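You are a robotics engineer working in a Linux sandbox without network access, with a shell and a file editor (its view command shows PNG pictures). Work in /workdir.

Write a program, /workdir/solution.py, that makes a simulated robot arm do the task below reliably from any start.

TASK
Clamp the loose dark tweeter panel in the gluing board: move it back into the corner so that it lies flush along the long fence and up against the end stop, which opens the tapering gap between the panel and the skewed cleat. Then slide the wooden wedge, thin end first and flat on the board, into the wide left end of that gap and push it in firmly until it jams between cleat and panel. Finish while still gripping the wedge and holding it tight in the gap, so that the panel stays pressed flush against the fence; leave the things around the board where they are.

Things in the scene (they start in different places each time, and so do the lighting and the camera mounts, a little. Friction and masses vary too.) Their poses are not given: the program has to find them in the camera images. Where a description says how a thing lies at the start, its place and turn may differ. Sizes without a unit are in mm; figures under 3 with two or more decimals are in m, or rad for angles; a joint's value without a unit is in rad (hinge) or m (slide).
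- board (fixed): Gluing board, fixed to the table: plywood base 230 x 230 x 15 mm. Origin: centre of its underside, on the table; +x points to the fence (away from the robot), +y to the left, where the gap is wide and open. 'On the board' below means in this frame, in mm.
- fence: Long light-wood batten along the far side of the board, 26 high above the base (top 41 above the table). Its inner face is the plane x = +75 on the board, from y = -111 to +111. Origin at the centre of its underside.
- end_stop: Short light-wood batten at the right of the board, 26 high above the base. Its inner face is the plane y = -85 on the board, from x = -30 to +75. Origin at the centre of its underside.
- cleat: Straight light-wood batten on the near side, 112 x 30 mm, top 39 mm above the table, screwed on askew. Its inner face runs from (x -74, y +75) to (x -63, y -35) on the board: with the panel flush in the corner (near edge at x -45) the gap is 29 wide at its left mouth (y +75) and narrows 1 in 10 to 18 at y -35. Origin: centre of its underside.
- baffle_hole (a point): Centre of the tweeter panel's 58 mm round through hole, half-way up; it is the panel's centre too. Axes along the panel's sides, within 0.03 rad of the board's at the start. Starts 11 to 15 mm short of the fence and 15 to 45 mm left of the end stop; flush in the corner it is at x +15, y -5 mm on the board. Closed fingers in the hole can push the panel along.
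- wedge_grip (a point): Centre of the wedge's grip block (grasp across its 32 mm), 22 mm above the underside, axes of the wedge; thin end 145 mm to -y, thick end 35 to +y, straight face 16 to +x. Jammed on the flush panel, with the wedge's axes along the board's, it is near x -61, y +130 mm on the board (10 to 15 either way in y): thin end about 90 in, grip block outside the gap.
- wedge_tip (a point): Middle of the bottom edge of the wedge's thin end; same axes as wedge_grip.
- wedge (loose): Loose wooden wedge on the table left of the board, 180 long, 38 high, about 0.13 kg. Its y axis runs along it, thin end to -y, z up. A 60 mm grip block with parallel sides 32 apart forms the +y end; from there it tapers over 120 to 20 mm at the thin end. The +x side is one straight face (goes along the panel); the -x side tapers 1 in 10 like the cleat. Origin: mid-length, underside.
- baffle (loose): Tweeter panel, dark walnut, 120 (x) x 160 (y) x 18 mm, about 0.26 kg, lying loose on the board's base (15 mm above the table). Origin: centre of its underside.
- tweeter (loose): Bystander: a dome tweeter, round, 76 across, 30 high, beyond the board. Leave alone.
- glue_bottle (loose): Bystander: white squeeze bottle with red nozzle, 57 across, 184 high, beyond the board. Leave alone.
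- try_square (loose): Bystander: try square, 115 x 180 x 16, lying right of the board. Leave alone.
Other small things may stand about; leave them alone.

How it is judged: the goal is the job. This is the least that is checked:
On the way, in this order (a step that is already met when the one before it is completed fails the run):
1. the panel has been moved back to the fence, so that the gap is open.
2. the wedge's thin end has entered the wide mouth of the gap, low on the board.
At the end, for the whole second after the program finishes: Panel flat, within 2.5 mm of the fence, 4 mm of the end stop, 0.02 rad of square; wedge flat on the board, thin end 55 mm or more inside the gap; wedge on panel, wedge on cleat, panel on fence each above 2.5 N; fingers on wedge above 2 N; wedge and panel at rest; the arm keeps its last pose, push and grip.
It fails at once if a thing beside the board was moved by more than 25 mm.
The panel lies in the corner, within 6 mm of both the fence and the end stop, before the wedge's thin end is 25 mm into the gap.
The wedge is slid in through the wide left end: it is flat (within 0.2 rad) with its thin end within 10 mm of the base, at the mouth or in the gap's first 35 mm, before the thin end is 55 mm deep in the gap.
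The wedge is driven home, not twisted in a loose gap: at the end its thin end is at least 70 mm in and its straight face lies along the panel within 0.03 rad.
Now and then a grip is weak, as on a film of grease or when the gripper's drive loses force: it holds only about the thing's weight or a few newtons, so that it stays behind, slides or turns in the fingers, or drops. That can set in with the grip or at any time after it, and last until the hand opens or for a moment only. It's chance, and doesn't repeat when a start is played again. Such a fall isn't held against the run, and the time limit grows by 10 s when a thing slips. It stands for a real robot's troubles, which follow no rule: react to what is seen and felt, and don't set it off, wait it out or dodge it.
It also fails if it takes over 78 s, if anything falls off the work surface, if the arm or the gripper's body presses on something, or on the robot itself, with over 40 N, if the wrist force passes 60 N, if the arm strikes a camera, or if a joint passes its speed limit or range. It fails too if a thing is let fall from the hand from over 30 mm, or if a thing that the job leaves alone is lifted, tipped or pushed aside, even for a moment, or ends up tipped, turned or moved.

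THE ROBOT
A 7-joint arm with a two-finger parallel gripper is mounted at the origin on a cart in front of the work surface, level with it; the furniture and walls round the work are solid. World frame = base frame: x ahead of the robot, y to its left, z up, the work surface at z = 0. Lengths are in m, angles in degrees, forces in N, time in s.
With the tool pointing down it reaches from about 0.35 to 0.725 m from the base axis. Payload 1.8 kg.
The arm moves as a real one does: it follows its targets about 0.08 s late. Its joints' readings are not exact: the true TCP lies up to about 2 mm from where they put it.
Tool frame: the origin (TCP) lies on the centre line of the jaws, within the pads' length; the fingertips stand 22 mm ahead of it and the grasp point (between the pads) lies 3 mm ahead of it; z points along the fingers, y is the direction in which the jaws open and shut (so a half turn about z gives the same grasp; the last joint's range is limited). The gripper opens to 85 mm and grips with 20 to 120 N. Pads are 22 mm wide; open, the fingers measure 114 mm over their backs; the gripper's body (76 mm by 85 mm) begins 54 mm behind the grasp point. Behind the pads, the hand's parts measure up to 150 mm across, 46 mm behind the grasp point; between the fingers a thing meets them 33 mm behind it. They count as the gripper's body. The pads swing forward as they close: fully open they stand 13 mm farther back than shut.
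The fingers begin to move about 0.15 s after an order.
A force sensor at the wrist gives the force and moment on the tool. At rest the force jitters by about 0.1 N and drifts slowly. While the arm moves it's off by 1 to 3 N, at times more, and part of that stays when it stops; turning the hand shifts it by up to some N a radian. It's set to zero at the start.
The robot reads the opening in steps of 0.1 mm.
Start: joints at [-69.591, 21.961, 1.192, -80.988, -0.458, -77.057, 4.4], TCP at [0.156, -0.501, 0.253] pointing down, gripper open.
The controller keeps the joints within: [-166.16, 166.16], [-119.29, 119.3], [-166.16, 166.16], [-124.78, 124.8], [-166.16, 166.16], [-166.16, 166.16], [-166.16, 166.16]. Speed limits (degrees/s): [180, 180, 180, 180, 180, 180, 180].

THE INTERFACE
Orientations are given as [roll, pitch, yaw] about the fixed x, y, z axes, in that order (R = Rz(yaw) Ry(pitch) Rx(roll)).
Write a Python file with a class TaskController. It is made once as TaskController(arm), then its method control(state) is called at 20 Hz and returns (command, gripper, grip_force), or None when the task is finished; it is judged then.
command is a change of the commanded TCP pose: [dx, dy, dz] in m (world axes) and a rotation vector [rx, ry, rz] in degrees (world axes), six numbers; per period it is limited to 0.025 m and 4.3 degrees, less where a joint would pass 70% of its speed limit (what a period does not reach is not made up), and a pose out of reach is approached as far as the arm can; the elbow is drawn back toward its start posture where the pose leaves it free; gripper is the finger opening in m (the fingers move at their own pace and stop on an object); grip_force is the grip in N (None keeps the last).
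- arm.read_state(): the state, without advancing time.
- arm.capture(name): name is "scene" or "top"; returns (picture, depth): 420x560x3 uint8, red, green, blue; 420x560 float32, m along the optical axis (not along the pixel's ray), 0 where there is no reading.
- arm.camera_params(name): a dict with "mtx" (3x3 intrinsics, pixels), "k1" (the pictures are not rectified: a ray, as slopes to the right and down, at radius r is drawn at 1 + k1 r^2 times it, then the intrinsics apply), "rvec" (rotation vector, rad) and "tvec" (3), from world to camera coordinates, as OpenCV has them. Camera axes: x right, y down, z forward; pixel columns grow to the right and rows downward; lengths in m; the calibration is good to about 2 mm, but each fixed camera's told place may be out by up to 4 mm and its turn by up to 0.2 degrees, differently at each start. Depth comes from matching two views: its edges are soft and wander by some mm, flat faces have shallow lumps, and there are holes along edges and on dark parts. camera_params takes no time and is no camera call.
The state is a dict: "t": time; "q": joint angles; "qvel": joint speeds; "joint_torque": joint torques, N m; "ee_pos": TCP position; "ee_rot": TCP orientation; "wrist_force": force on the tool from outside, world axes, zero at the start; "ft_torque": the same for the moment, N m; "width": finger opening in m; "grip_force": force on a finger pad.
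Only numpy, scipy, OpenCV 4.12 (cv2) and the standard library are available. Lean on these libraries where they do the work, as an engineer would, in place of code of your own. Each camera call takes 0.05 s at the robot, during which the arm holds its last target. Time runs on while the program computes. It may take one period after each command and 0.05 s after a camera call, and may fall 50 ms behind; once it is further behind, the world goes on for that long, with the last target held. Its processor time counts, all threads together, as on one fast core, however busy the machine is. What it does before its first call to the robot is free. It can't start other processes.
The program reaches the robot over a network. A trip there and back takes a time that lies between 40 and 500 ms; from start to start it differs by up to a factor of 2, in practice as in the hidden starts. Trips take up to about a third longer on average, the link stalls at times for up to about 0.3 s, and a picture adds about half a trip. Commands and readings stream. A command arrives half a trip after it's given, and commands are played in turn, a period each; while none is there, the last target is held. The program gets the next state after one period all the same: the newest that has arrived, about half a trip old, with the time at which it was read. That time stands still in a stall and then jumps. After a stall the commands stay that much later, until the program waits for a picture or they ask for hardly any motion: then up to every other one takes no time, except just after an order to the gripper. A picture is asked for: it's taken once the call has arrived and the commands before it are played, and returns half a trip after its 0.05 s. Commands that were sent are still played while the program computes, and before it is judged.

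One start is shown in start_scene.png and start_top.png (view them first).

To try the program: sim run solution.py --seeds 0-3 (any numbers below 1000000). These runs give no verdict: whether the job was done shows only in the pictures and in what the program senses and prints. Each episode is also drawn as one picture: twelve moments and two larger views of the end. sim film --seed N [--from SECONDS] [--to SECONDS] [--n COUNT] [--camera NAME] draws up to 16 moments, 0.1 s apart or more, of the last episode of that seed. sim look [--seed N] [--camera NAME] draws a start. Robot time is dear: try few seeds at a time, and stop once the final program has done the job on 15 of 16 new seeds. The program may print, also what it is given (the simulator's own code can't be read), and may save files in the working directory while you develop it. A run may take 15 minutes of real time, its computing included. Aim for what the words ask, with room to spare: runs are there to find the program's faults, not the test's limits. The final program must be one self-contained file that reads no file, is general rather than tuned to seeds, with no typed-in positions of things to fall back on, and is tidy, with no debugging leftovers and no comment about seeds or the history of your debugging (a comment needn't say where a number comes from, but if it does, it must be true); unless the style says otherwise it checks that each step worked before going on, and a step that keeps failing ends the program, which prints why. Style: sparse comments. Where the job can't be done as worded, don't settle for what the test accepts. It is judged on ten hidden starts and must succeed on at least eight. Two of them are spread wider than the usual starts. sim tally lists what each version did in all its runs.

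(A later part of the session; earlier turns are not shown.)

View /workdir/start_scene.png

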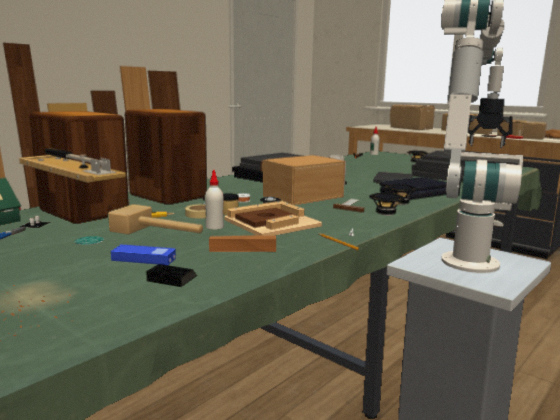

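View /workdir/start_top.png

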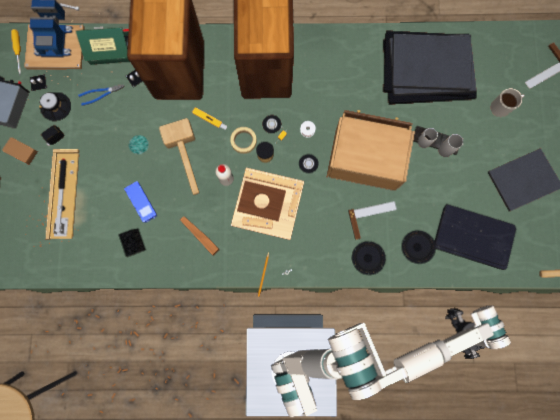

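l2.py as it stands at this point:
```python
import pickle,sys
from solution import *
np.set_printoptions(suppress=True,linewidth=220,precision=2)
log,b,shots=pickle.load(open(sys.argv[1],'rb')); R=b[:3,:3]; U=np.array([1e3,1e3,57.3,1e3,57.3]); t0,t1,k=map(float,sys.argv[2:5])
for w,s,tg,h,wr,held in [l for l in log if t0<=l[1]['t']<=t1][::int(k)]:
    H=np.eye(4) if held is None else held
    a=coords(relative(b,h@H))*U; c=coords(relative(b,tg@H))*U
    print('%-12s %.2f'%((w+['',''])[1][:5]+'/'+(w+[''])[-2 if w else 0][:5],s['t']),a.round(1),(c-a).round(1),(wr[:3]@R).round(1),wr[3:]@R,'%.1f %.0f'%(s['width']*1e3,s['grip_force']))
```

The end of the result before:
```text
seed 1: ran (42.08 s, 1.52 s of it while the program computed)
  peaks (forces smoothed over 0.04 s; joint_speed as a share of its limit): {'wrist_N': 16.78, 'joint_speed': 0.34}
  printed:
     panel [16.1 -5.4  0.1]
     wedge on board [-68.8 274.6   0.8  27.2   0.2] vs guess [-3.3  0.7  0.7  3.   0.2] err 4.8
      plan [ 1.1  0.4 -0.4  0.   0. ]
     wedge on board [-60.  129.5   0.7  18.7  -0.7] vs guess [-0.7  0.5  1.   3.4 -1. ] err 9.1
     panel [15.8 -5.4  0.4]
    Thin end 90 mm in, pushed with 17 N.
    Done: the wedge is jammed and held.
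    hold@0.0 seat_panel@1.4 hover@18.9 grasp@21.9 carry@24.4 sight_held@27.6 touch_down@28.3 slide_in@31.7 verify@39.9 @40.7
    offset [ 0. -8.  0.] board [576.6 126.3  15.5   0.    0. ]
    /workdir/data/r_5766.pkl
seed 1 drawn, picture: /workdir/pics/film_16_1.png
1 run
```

```bash
cd /workdir; python3 l2.py data/r_5766.pkl 1 19 8; python3 l2.py data/r_5766.pkl 21 42 4
```

View /workdir/pics/film_16_1.png

```text
/hold        1.35 [-569.1 -491.3    2.2  251.5    0.3] [ 0.  0.  0. -0.  0.] [0.  0.1 0.1] [-0.01  0.01 -0.01] 85.4 0
enter/move   1.75 [-570.  -491.4    2.6  253.1   -0.1] [13.2 11.1  3.4 -1.7  0.4] [-0.3 -0.5 -0.1] [ 0.03 -0.03 -0.01] 55.4 0
enter/move   2.15 [-542.9 -465.6   11.3  253.4   -0.1] [28.4 23.4  7.9 -2.   0.3] [ 1.1  1.6 -0.4] [-0.25  0.19  0.01] 0.0 0
enter/move   2.55 [-486.4 -415.1   28.8  253.5   -0.1] [39.9 34.  11.5 -2.3  0.3] [ 1.7  1.8 -1. ] [-0.28  0.29  0.04] 0.0 0
enter/move   2.95 [-408.3 -344.8   53.2  253.6   -0.2] [48.1 41.3 14.  -2.7  0.3] [0.7 2.7 0.4] [-0.44  0.1   0.06] 0.0 0
enter/move   3.35 [-316.6 -262.2   81.8  253.5   -0.2] [51.1 44.  14.9 -2.8  0.3] [ 0.9  4.6 -0.9] [-0.71  0.13  0.1 ] 0.0 0
enter/move   3.75 [-225.  -174.   111.4  252.5    0.1] [52.2 39.3 14.1 -2.1  0. ] [ 4.2  7.3 -0.1] [-1.15  0.67  0.13] 0.0 0
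enter/move   4.15 [-138.8  -98.1  138.4  252.3    0.1] [46.4 35.7 12.2 -2.  -0.1] [0.5 8.  0.8] [-1.27  0.07  0.12] 0.0 0
enter/move   4.55 [-67.5 -34.6 160.5 252.1   0.1] [34.3 25.4  8.5 -2.  -0.1] [0.3 8.7 1.2] [-1.38  0.04  0.11] 0.0 0
enter/move   4.95 [-20.4   8.5 174.9 252.   -0.1] [18.5 10.5  3.9 -2.   0.1] [-3.8  8.7 -0.3] [-1.36 -0.62  0.09] 0.0 0
enter/move   5.35 [ -2.4  20.7 179.6 251.7  -0.1] [  4.5   1.9   0.4 -11.7   0.1] [-3.2  8.7  0.3] [-1.39 -0.53  0.08] 0.0 0
enter/move   5.75 [ -1.5  19.9 179.5 214.6  -0.2] [  3.7   2.7   0.5 -41.9   0.2] [-2.7 10.5 -0.2] [-1.67 -0.42  0.07] 0.0 0
enter/move   6.15 [ -1.7  20.2 179.6 131.9  -0.3] [  3.8   2.5   0.5 -39.5   0.3] [-2.6  9.1 -0.2] [-1.45 -0.41  0.09] 0.0 0
enter/hold   6.55 [ -1.8  20.1 179.6  70.8  -0.2] [ 3.9  2.5  0.4 -7.8  0.2] [-3.1  9.7  0.1] [-1.54 -0.51  0.07] 0.0 0
enter/hold   6.95 [ -3.6  21.  179.7  63.9  -0.2] [ 5.8  1.6  0.4 -0.9  0.2] [-3.3  9.1  0.2] [-1.46 -0.54  0.08] 0.0 0
enter/hold   7.35 [ -1.6  24.6 179.9  64.6  -0.4] [ 3.7 -1.9  0.1 -1.6  0.4] [-3.7  8.6  0.3] [-1.37 -0.61  0.09] 0.0 0
enter/hold   7.75 [ -1.9  20.3 179.5  64.7  -0.3] [ 4.   2.4  0.5 -1.7  0.3] [-3.3  8.6  0.3] [-1.37 -0.52  0.08] 0.0 0
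enter/hold   8.15 [ -0.1  21.3 179.7  64.1  -0.2] [ 2.2  1.3  0.3 -1.1  0.2] [-3.1  8.6  0.3] [-1.36 -0.5   0.08] 0.0 0
enter/probe  8.55 [   2.    25.5 -179.7   62.2    0. ] [  0.1  -2.9 359.7  -3.7  -0. ] [-3.5  9.1  0.1] [-1.44 -0.55  0.09] 0.0 0
enter/probe  8.95 [   3.2   22.8 -180.    55.6    0. ] [ -1.1  -0.2 360.   -4.3  -0. ] [-3.5  8.9 -0.1] [-1.45 -0.56  0.1 ] 0.0 0
enter/probe  9.35 [   2.7   23.4 -179.9   47.9   -0. ] [ -0.5  -0.8 360.   -3.8   0. ] [-3.5  8.8  0.2] [-1.39 -0.55  0.09] 0.0 0
push_/probe  9.75 [   1.6   23.6 -179.9   40.5   -0. ] [  7.1  -1.  360.    1.8   0. ] [-3.8  9.   0.1] [-1.42 -0.59  0.1 ] 0.0 0
push_/probe  10.15 [  12.8   23.4 -179.9   42.1    0. ] [  4.7  -0.8 359.9   0.2  -0. ] [-3.2  8.7  0.6] [-1.36 -0.52  0.1 ] 0.0 0
push_/probe  10.55 [  21.7   23.3 -179.9   42.1    0. ] [  4.6  -0.7 360.    0.2  -0. ] [-4.5  8.5 -0.2] [-1.38 -0.52  0.11] -0.0 1
push_/probe  10.95 [  29.3   23.5 -180.    41.9   -0. ] [  5.8  -0.9 360.    0.4   0. ] [-7.9  8.9  1.9] [-1.43 -0.43  0.14] -0.0 2
move/move    11.35 [ 34.   23.6 179.9  41.7  -0.1] [-0.5 -2.4  0.1  0.6  0.1] [-14.7   9.    6.4] [-1.37 -0.39  0.2 ] -0.0 5
push_/probe  11.75 [  25.6   20.5 -179.8   41.3    0. ] [ -5.6  -3.9 359.8   1.   -0. ] [-3.3  8.5  0.1] [-1.33 -0.53  0.1 ] 0.0 0
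push_/probe  12.15 [  20.2   13.4 -179.9   42.3    0. ] [ -0.2  -5.7 359.9   0.   -0. ] [-3.1  8.9 -0.2] [-1.43 -0.52  0.09] 0.0 0
push_/probe  12.55 [  19.5    4.  -179.9   42.3    0. ] [  0.5  -5.1 359.9  -0.   -0. ] [-3.   9.   0.6] [-1.41 -0.47  0.08] 0.0 0
push_/probe  12.95 [ 19.2  -2.4 179.5  42.7  -0.3] [ 0.8 -7.5  0.6 -0.4  0.3] [-3.2 10.1 -0.3] [-1.41 -0.46  0.1 ] 0.0 0
push_/probe  13.35 [ 20.  -11.4 180.   42.9  -0.2] [-0.  -7.3  0.1 -0.6  0.2] [-4.3 10.9  1.2] [-1.37 -0.44  0.07] -0.0 1
push_/probe  13.75 [  20.3  -22.3 -179.9   42.6    0. ] [ -0.3  -5.2 360.   -0.3  -0. ] [-3.8 10.8  2. ] [-1.37 -0.43  0.07] -0.0 1
push_/probe  14.15 [  20.3  -29.9 -180.    42.4   -0.2] [ -0.3  -6.4 360.   -0.1   0.2] [-3.6 12.1  2.8] [-1.39 -0.49  0.09] -0.0 2
push_/hold   14.55 [ 20.4 -30.3 179.8  42.5  -1.1] [ -0.4 -10.4   0.2  -0.2   1.1] [-5.4 17.2  6.5] [-1.34 -0.49  0.08] -0.0 4
move/move    14.95 [ 20.4 -20.  180.   42.4  -0.6] [ 1.6  6.1  0.  -0.1  0.6] [-6.5 14.4  5. ] [-1.37 -0.53  0.07] -0.0 3
push_/probe  15.35 [ 22.6 -11.1 179.9  42.4   0.3] [ 3.7  5.1  0.1 -0.1 -0.3] [-2.9  8.4  0. ] [-1.32 -0.47  0.09] 0.0 0
push_/probe  15.75 [ 30.7  -7.7 179.9  42.3   0.1] [ 4.4  1.7  0.1 -0.  -0.1] [-3.3  9.3 -0.6] [-1.48 -0.54  0.1 ] 0.0 0
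push_/hold   16.15 [ 35.2  -7.5 179.8  41.9   0.1] [ 5.4  1.5  0.2  0.4 -0.1] [-13.3   8.7   6.2] [-1.44 -0.47  0.05] -0.0 4
move/move    16.55 [ 33.2  -7.3 179.9  41.5   0.1] [-7.2 -2.6  0.1  0.8 -0.1] [-11.8   9.    6.5] [-1.42 -0.51  0.07] -0.0 4
push_/probe  16.95 [  18.    -8.1 -179.6   41.7   -0. ] [ -2.   -7.1 359.6   0.6   0. ] [-3.5  8.7  0.7] [-1.4  -0.55  0.1 ] 0.0 0
push_/probe  17.35 [  15.6  -18.9 -180.    42.2   -0. ] [  0.4  -5.1 360.    0.1   0. ] [-3.2  8.6 -0.3] [-1.29 -0.52  0.08] 0.0 0
push_/hold   17.75 [ 15.6 -19.6 179.7  42.3  -1. ] [  0.4 -12.1   0.3   0.    1. ] [-3.  15.3  1.5] [-1.35 -0.52  0.05] -0.0 3
move/move    18.15 [ 15.6 -22.1 179.7  42.4  -1.3] [ 0.1 -4.7  0.3 -0.1  1.3] [-2.9 16.5  0.9] [-1.3  -0.5   0.02] -0.0 3
move/move    18.55 [  16.3  -20.5 -179.8   42.7    0.7] [ -1.2  14.3 359.8  -0.4  -0.7] [-3.5  8.3  0.5] [-1.37 -0.58  0.11] 0.0 0
move/move    18.95 [  15.3   -2.3 -179.9   42.2   -0.1] [ -0.3  -2.7 359.9   1.    0.1] [-3.   9.9 -0.3] [-1.48 -0.48  0.09] 0.0 0
trave/move   21.00 [ -5.6 251.  153.  103.3  -0.6] [-1.6 36.6 -5.3 -3.3  0.6] [-1.3 11.6  0.1] [-1.77 -0.17  0.12] 58.0 0
trave/move   21.20 [ -8.9 293.9 148.3 103.3  -0.5] [-0.  17.5 -3.1 -3.3  0.5] [-1.4 10.3 -1.3] [-1.62 -0.22  0.12] 58.0 0
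trave/move   21.40 [ -9.7 317.1 145.5 103.4  -0.7] [ 0.5 -2.6 -0.7 -8.4  0.7] [-1.1  9.3  0.5] [-1.42 -0.17  0.09] 58.0 0
trave/move   21.60 [ -8.9 317.3 145.   98.   -0.2] [ -0.3  -2.8  -0.2 -18.    0.2] [-1.5  8.7  0.6] [-1.38 -0.26  0.12] 58.0 0
settl/hold   21.80 [ -9.3 316.7 145.   81.1  -0. ] [ 0.1 -2.2 -0.1 -1.1  0. ] [-0.1  9.2 -0.2] [-1.46 -0.01  0.11] 58.0 0
hold/hold    22.25 [ -9.  314.8 144.9  79.6   0.1] [-0.1 -0.3 -0.   0.4 -0.1] [-0.1  8.9  0.1] [-1.42 -0.03  0.11] 58.0 0
move/move    22.45 [ -9.3 315.1 144.9  78.8   0.1] [ 0.1 -0.6 -0.1 -8.6 -0.1] [-0.4  8.9  0.2] [-1.42 -0.06  0.12] 58.0 0
probe/probe  22.65 [ -8.8 315.5 144.9  71.5  -0.1] [-0.4 -1.  -0.1 -9.   0.1] [-0.9  8.4  0.8] [-1.33 -0.16  0.11] 58.0 0
probe/probe  22.85 [ -9.  315.3 144.9  63.   -0. ] [-0.2 -0.8 -0.1 -6.5  0. ] [0.1 9.  0.3] [-1.44  0.01  0.13] 58.0 0
probe/probe  23.05 [ -9.1 315.3 144.9  56.6  -0. ] [-0.1 -0.8 -0.1 -6.1  0. ] [-0.4  9.2 -0.2] [-1.46 -0.05  0.13] 58.0 0
probe/probe  23.25 [ -9.2 315.3 144.9  50.4   0. ] [-0.  -0.8 -0.1 -5.9 -0. ] [-0.4  8.9  0.1] [-1.42 -0.07  0.11] 58.0 0
probe/probe  23.45 [ -9.2 315.3 144.9  44.4   0. ] [-0.  -0.8 -0.1 -5.9 -0. ] [-0.5  9.2  0.3] [-1.47 -0.08  0.12] 58.0 0
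probe/probe  23.65 [ -9.2 315.3 144.9  38.4   0. ] [-0.  -0.8 -0.1 -5.9 -0. ] [-1.   9.1  0.2] [-1.46 -0.16  0.12] 58.0 0
hold/hold    23.85 [ -9.2 315.3 144.9  32.4   0. ] [-0.  -0.8 -0.1 -1.4 -0. ] [-0.3  8.7  0.2] [-1.39 -0.06  0.12] 58.0 0
hold/hold    24.05 [ -9.2 315.3 144.9  30.8   0. ] [-0.  -0.8 -0.1  0.2 -0. ] [-0.4  9.  -0.1] [-1.44 -0.07  0.12] 58.0 0
hold/hold    24.25 [ -8.9 315.1 145.   30.6   0. ] [-0.3 -0.6 -0.1  0.4 -0. ] [0.  8.5 0.4] [-1.38 -0.03  0.13] 33.6 0
move/move    24.45 [ -9.  314.5 -34.8  -1.5  -0. ] [-0.6 -0.5 -0.3  2.1  0. ] [-0.3  9.1  4.6] [-1.43 -0.02  0.13] 30.7 81
move/move    24.65 [ -9.  314.6 -34.8  -1.4   0. ] [-0.3 -0.3 -0.4 14.6 -0. ] [ 0.1  9.  -0.7] [-1.55 -0.04  0.13] 30.7 80
move/move    24.85 [-11.7 313.1 -35.3   9.1  -0.3] [ 2.5  1.4  0.1 14.4  0.3] [-0.2  9.  -1.3] [-1.35 -0.09  0.13] 30.7 80
hold/hold    25.04 [ -9.4 314.2 -35.2  22.2  -0. ] [0.2 0.3 0.  1.8 0. ] [-0.3  8.9 -1. ] [-1.35 -0.11  0.12] 30.7 80
hold/hold    25.25 [ -9.6 315.  -35.1  23.4  -0. ] [ 0.4 -0.5 -0.   0.6  0. ] [-0.3  9.  -1.4] [-1.36 -0.1   0.12] 30.7 80
move/move    25.45 [ -9.5 315.6 -35.1  23.8  -0. ] [ 0.3 -0.8 -0.   0.2  0. ] [-0.4  8.9 -1.5] [-1.35 -0.11  0.13] 30.7 80
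move/move    25.65 [ -9.4 315.6 -35.   23.9  -0. ] [0.1 3.5 2.  0.1 0. ] [-0.6  8.7 -1.6] [-1.35 -0.12  0.13] 30.7 80
move/move    25.85 [ -9.  320.1 -32.9  25.3   0.1] [-1.1  7.5  4.3 -1.3 -0.1] [ 0.   8.9 -1.3] [-1.37 -0.04  0.12] 30.7 80
move/move    26.05 [ -8.6 328.  -28.4  27.2   0.2] [-3.3  8.8  5.9 -3.2 -0.2] [ 0.1  8.5 -0.9] [-1.28 -0.02  0.12] 30.7 80
move/move    26.25 [-10.5 337.  -22.4  27.2   0.2] [-5.3  6.   6.4 -3.2 -0.2] [-0.6  8.3 -1.8] [-1.23 -0.12  0.11] 30.7 80
move/move    26.45 [-13.3 344.8 -15.8  26.5   0.2] [-8.8 -2.   5.7 -2.5 -0.2] [-2.   9.4 -1.6] [-1.42 -0.37  0.11] 30.7 80
move/move    26.64 [-21.1 347.4  -9.7  24.8   0.1] [ -9.5 -12.4   4.3  -0.8  -0.1] [-1.9  9.1 -1. ] [-1.38 -0.35  0.1 ] 30.7 80
move/move    26.85 [-30.3 340.2  -4.9  24.9   0.1] [-10.3 -19.5   2.5  -0.9  -0.1] [-3.7  9.2 -1.3] [-1.4  -0.6   0.09] 30.7 80
move/move    27.05 [-40.2 326.7  -1.6  25.    0.1] [-10.4 -23.7   0.8  -1.   -0.1] [-3.1  9.9 -1.1] [-1.49 -0.52  0.11] 30.7 80
move/move    27.25 [-50.1 309.4   0.1  25.1   0.1] [ -8.9 -22.9  -0.2  -1.1  -0.1] [-3.1  9.1 -1. ] [-1.37 -0.51  0.1 ] 30.7 80
move/move    27.45 [-58.7 289.5   0.3  24.5   0. ] [ -5.6 -13.8  -0.3  -0.5  -0. ] [-3.2  9.1 -2.3] [-1.38 -0.5   0.09] 30.7 80
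sight/hold   27.65 [-62.5 273.4  -0.1  24.4  -0.2] [-3.  -0.4  0.1 -0.4  0.2] [-2.7  7.4 -1.8] [-1.18 -0.46  0.08] 30.7 80
sight/hold   27.85 [-64.9 272.6  -0.1  24.1  -0. ] [-0.6  0.4  0.1 -0.1  0. ] [-3.2  8.9 -1.3] [-1.34 -0.52  0.1 ] 30.7 80
touch/move   28.51 [-68.1 274.9   0.4  24.2   0. ] [ 0.5 -3.9 -0.1 -0.2 -0. ] [-3.   8.6 -1.4] [-1.3  -0.46  0.1 ] 30.7 80
touch/move   28.71 [-68.1 273.7   0.6  24.3  -0. ] [  1.1 -14.9  -0.4  -0.3   0. ] [-3.5  8.7 -1.3] [-1.32 -0.55  0.09] 30.7 80
touch/move   28.91 [-67.3 261.4   0.1  23.5  -0.1] [  1.2 -17.8  -0.    0.5   0.1] [-3.3  8.4 -1.1] [-1.27 -0.53  0.09] 30.7 80
touch/move   29.11 [-65.2 242.3  -0.2  23.9  -0.1] [-0.4 -8.8  0.3  0.1  0.1] [-2.7  8.7 -2.3] [-1.33 -0.45  0.1 ] 30.7 80
touch/move   29.31 [-65.2 233.1  -0.1  24.    0. ] [-0.3 -1.1  0.1 -1.5 -0. ] [-3.7  8.8 -1.4] [-1.35 -0.57  0.1 ] 30.7 80
touch/hold   29.51 [-64.6 231.8  -0.1  23.7   0.1] [-0.9  0.2  0.1 -2.7 -0.1] [-3.2  9.  -1.6] [-1.35 -0.51  0.09] 30.7 80
touch/hold   29.71 [-64.7 232.6   0.   23.1   0.1] [-0.8 -0.6 -0.  -2.1 -0.1] [-2.8  8.8 -1.3] [-1.33 -0.45  0.09] 30.7 80
touch/hold   29.91 [-65.7 232.6   0.1  21.6   0. ] [ 0.2 -0.6 -0.1 -0.6 -0. ] [-3.2  8.6 -1.6] [-1.29 -0.52  0.1 ] 30.7 80
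touch/probe  30.11 [-66.3 232.5   0.1  20.7  -0. ] [ 0.8 -0.5 -0.1 -0.6  0. ] [-3.4  8.8 -1.3] [-1.33 -0.54  0.11] 30.7 80
touch/probe  30.31 [-66.4 232.5   0.1  19.6  -0. ] [ 0.9 -0.5 -0.1 -0.7  0. ] [-3.2  9.  -1.5] [-1.35 -0.5   0.1 ] 30.7 80
touch/probe  30.51 [-66.2 232.5   0.1  18.5  -0. ] [ 0.7 -0.5 -0.1 -0.8  0. ] [-2.9  9.  -1.5] [-1.35 -0.46  0.1 ] 30.7 80
touch/probe  30.71 [-66.  232.6   0.1  17.4  -0. ] [ 0.5 -0.6 -0.1 -0.9  0. ] [-3.3  9.1 -1.3] [-1.36 -0.52  0.08] 30.7 80
touch/probe  30.91 [-65.9 232.7   0.1  16.3  -0. ] [ 0.4 -0.7 -0.1 -1.   0. ] [-2.9  8.8 -1.4] [-1.32 -0.47  0.09] 30.7 80
touch/probe  31.11 [-65.7 232.8   0.1  15.2  -0. ] [ 0.2 -0.8 -0.1 -1.1  0. ] [-3.   8.9 -1.7] [-1.32 -0.48  0.09] 30.7 80
touch/probe  31.31 [-65.4 232.8   0.1  14.1  -0. ] [-0.1 -0.8 -0.1 -1.2  0. ] [-3.2  8.8 -1.4] [-1.32 -0.52  0.09] 30.7 80
touch/hold   31.51 [-65.3 232.8   0.1  13.3  -0.1] [-0.2 -0.8 -0.1 -1.   0.1] [-3.5  9.1  0.2] [-1.5  -0.55  0.08] 30.7 80
slide/slide  31.71 [-66.1 232.8   0.5  12.9  -0.2] [ 0.7 -2.6 -0.5 -0.4  0.2] [-3.7  9.   0.9] [-1.64 -0.62  0.11] 30.7 80
slide/slide  31.91 [-65.5 232.9   0.2  12.9  -0.1] [ 0.  -6.3 -0.3 -0.   0.1] [-3.8  9.   2.2] [-1.77 -0.54  0.05] 30.7 80
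slide/slide  32.11 [-64.5 231.    0.3  12.7   0.2] [-1.2 -8.  -0.4  0.9 -0.1] [-3.7 11.2  4.9] [-2.09 -0.57  0.07] 30.7 81
slide/slide  32.31 [-65.  225.9   0.6  13.    0.1] [-0.9 -6.5 -0.9  1.3 -0.1] [-3.5 10.8  4. ] [-1.89 -0.58  0.11] 30.7 81
slide/slide  32.51 [-64.7 220.7   0.1  13.5   0.1] [-1.4 -4.9 -0.4  1.3 -0.1] [-2.8  9.4  1.1] [-1.56 -0.5   0.12] 30.7 81
slide/slide  32.71 [-66.3 216.4  -0.3  13.7   0. ] [ 0.5 -4.2  0.   1.2 -0.1] [-3.5  9.  -0.8] [-1.39 -0.59  0.1 ] 30.7 80
slide/slide  32.91 [-66.3 212.9  -0.3  14.2  -0. ] [ 0.8 -4.3  0.1  0.6 -0.1] [-3.   9.1 -0.9] [-1.37 -0.49  0.1 ] 30.7 80
slide/slide  33.11 [-65.9 209.4  -0.2  14.6  -0. ] [ 0.8 -4.4  0.   0.1 -0. ] [-3.6  8.9 -1.6] [-1.34 -0.59  0.1 ] 30.7 80
slide/slide  33.31 [-65.4 205.6  -0.1  14.7  -0.1] [ 0.6 -5.3 -0.1 -0.1  0.1] [-3.2  8.5 -1.2] [-1.25 -0.5   0.09] 30.7 80
slide/slide  33.51 [-64.8 200.9  -0.   14.7  -0.1] [ 0.3 -5.5 -0.1 -0.2  0.1] [-3.6  8.9 -1.3] [-1.34 -0.59  0.09] 30.7 80
slide/slide  33.71 [-64.5 196.   -0.1  14.5  -0. ] [ 0.3 -5.6 -0.1 -0.2  0. ] [-2.7  9.5 -1.5] [-1.45 -0.42  0.09] 30.7 80
slide/slide  33.91 [-64.2 191.   -0.   14.4   0. ] [ 0.3 -5.7 -0.1 -0.2  0. ] [-3.7  8.8 -1.4] [-1.31 -0.58  0.1 ] 30.7 80
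slide/slide  34.11 [-63.9 186.   -0.   14.2   0. ] [ 0.2 -5.7 -0.1 -0.1  0. ] [-3.5  9.  -1.7] [-1.35 -0.56  0.09] 30.7 80
slide/slide  34.31 [-63.7 181.1  -0.   14.1   0. ] [ 0.2 -5.7 -0.1 -0.1  0. ] [-3.6  8.7 -1.4] [-1.32 -0.58  0.1 ] 30.7 80
slide/slide  34.51 [-63.4 176.1  -0.   14.    0. ] [ 0.2 -5.7 -0.1 -0.1  0. ] [-2.9  9.  -1.5] [-1.37 -0.48  0.09] 30.7 80
slide/slide  34.71 [-63.2 171.1  -0.   13.9   0. ] [ 0.3 -5.7 -0.1 -0.1  0. ] [-3.6  8.5 -1.6] [-1.27 -0.59  0.1 ] 30.7 80
slide/slide  34.91 [-62.9 166.1  -0.   13.9   0. ] [ 0.2 -5.7 -0.1 -0.1  0. ] [-3.   8.6 -1.5] [-1.29 -0.48  0.1 ] 30.7 80
slide/slide  35.10 [-62.7 161.3  -0.   13.8  -0. ] [ 0.1 -5.9 -0.1 -0.1  0. ] [-2.9  8.8 -0.9] [-1.31 -0.47  0.1 ] 30.7 80
slide/slide  35.31 [-62.3 156.1   0.   13.8   0. ] [-0.1 -5.8 -0.1 -0.2  0. ] [-2.6  8.9 -1.5] [-1.31 -0.49  0.13] 30.7 80
slide/slide  35.51 [-61.9 151.3   0.1  13.9   0. ] [-0.3 -5.9 -0.1 -0.3 -0. ] [-2.   8.8 -1.1] [-1.25 -0.53  0.17] 30.7 80
slide/slide  35.71 [-61.4 146.4   0.1  13.9   0. ] [-0.6 -5.  -0.1 -0.3 -0. ] [-1.2  9.2 -1. ] [-1.25 -0.55  0.23] 30.7 80
slide/slide  35.91 [-61.1 142.6   0.2  13.9   0. ] [-0.6 -4.8 -0.1 -0.4 -0. ] [-0.6 10.2 -1. ] [-1.34 -0.61  0.26] 30.7 80
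slide/slide  36.11 [-60.9 139.1   0.2  13.9   0. ] [-0.5 -4.9 -0.1 -0.4 -0. ] [ 0.1 10.1 -1.5] [-1.3  -0.66  0.31] 30.7 80
slide/slide  36.31 [-60.6 136.8   0.2  14.    0.2] [-0.3 -6.2  0.  -0.5 -0.2] [ 1.2 11.8 -0.4] [-1.46 -0.61  0.23] 30.7 80
slide/slide  36.51 [-60.3 135.1   0.1  14.2   0.4] [-0.1 -8.1  0.1 -0.5 -0.5] [ 0.9 12.9  0.8] [-1.54 -0.61  0.11] 30.7 80
slide/slide  36.71 [-59.9 132.8  -0.   14.2   0.4] [-0.  -9.4  0.3 -0.4 -0.7] [ 1.5 12.9  0.9] [-1.49 -0.57  0.09] 30.7 80
slide/slide  36.91 [-59.5 130.6  -0.2  14.3   0.4] [  0.1 -10.8   0.4  -0.3  -0.9] [ 1.7 13.7  0.9] [-1.47 -0.61  0.08] 30.7 80
slide/slide  37.11 [-59.4 130.1  -0.2  14.3   0.5] [  0.6 -13.9   0.5  -0.1  -1.2] [ 2.  15.8  2.1] [-1.64 -0.54  0.09] 30.7 80
slide/slide  37.31 [-59.3 130.   -0.3  14.3   0.7] [  1.2 -17.4   0.5   0.3  -1.6] [ 2.2 17.8  3. ] [-1.76 -0.51  0.08] 30.7 81
slide/slide  37.51 [-59.3 129.9  -0.3  14.4   0.8] [  1.8 -20.4   0.5   0.7  -2. ] [ 2.3 19.3  3. ] [-1.8  -0.48  0.09] 30.7 81
slide/slide  37.71 [-59.3 129.7  -0.3  14.7   0.8] [  2.5 -22.9   0.5   0.7  -2.3] [ 2.2 20.6  1. ] [-1.77 -0.56  0.09] 30.7 81
slide/slide  37.91 [-59.3 129.6  -0.3  15.    0.8] [  3.1 -25.1   0.5   0.4  -2.7] [ 2.  21.7 -0.2] [-1.66 -0.58  0.15] 30.7 80
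slide/slide  38.11 [-59.3 129.5  -0.3  15.2   0.9] [  3.6 -26.7   0.6   0.   -3.1] [ 1.3 23.  -1.4] [-1.56 -0.65  0.26] 30.7 80
slide/slide  38.31 [-59.3 129.4  -0.4  15.3   0.8] [  4.1 -28.    0.7  -0.2  -3.3] [ 0.5 23.3 -0.5] [-1.4  -0.66  0.32] 30.7 80
slide/slide  38.51 [-59.3 129.3  -0.4  15.3   0.6] [  4.5 -29.2   0.8  -0.1  -3.4] [-0.5 23.6  1.1] [-1.22 -0.7   0.31] 30.7 80
slide/slide  38.71 [-59.3 129.2  -0.4  15.3   0.5] [  4.8 -30.3   0.9   0.   -3.6] [-1.1 24.   1.7] [-1.13 -0.73  0.32] 30.7 81
slide/slide  38.91 [-59.3 129.2  -0.4  15.3   0.5] [  5.  -31.3   1.    0.2  -3.7] [-1.2 24.4  1.7] [-1.05 -0.74  0.29] 30.7 81
slide/slide  39.11 [-59.3 129.2  -0.3  15.3   0.4] [  5.2 -32.2   1.1   0.4  -3.8] [-1.3 24.7  1.7] [-0.99 -0.78  0.26] 30.7 80
slide/slide  39.31 [-59.3 129.1  -0.3  15.3   0.3] [  5.4 -33.    1.2   0.6  -3.9] [-1.5 25.   1.5] [-0.95 -0.79  0.26] 30.7 80
slide/slide  39.51 [-59.3 129.1  -0.3  15.2   0.3] [  5.6 -33.6   1.2   0.7  -4. ] [-1.6 25.1  1.4] [-0.87 -0.83  0.24] 30.7 80
slide/slide  39.71 [-59.3 129.1  -0.3  15.2   0.3] [  5.8 -34.2   1.3   0.8  -4. ] [-1.7 25.3  1.2] [-0.86 -0.85  0.23] 30.7 80
hold/hold    40.56 [-59.3 129.1  -0.3  15.2   0.2] [  5.9 -34.5   1.3   0.9  -4.1] [-1.9 25.5  1.1] [-0.79 -0.88  0.19] 30.7 80
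```

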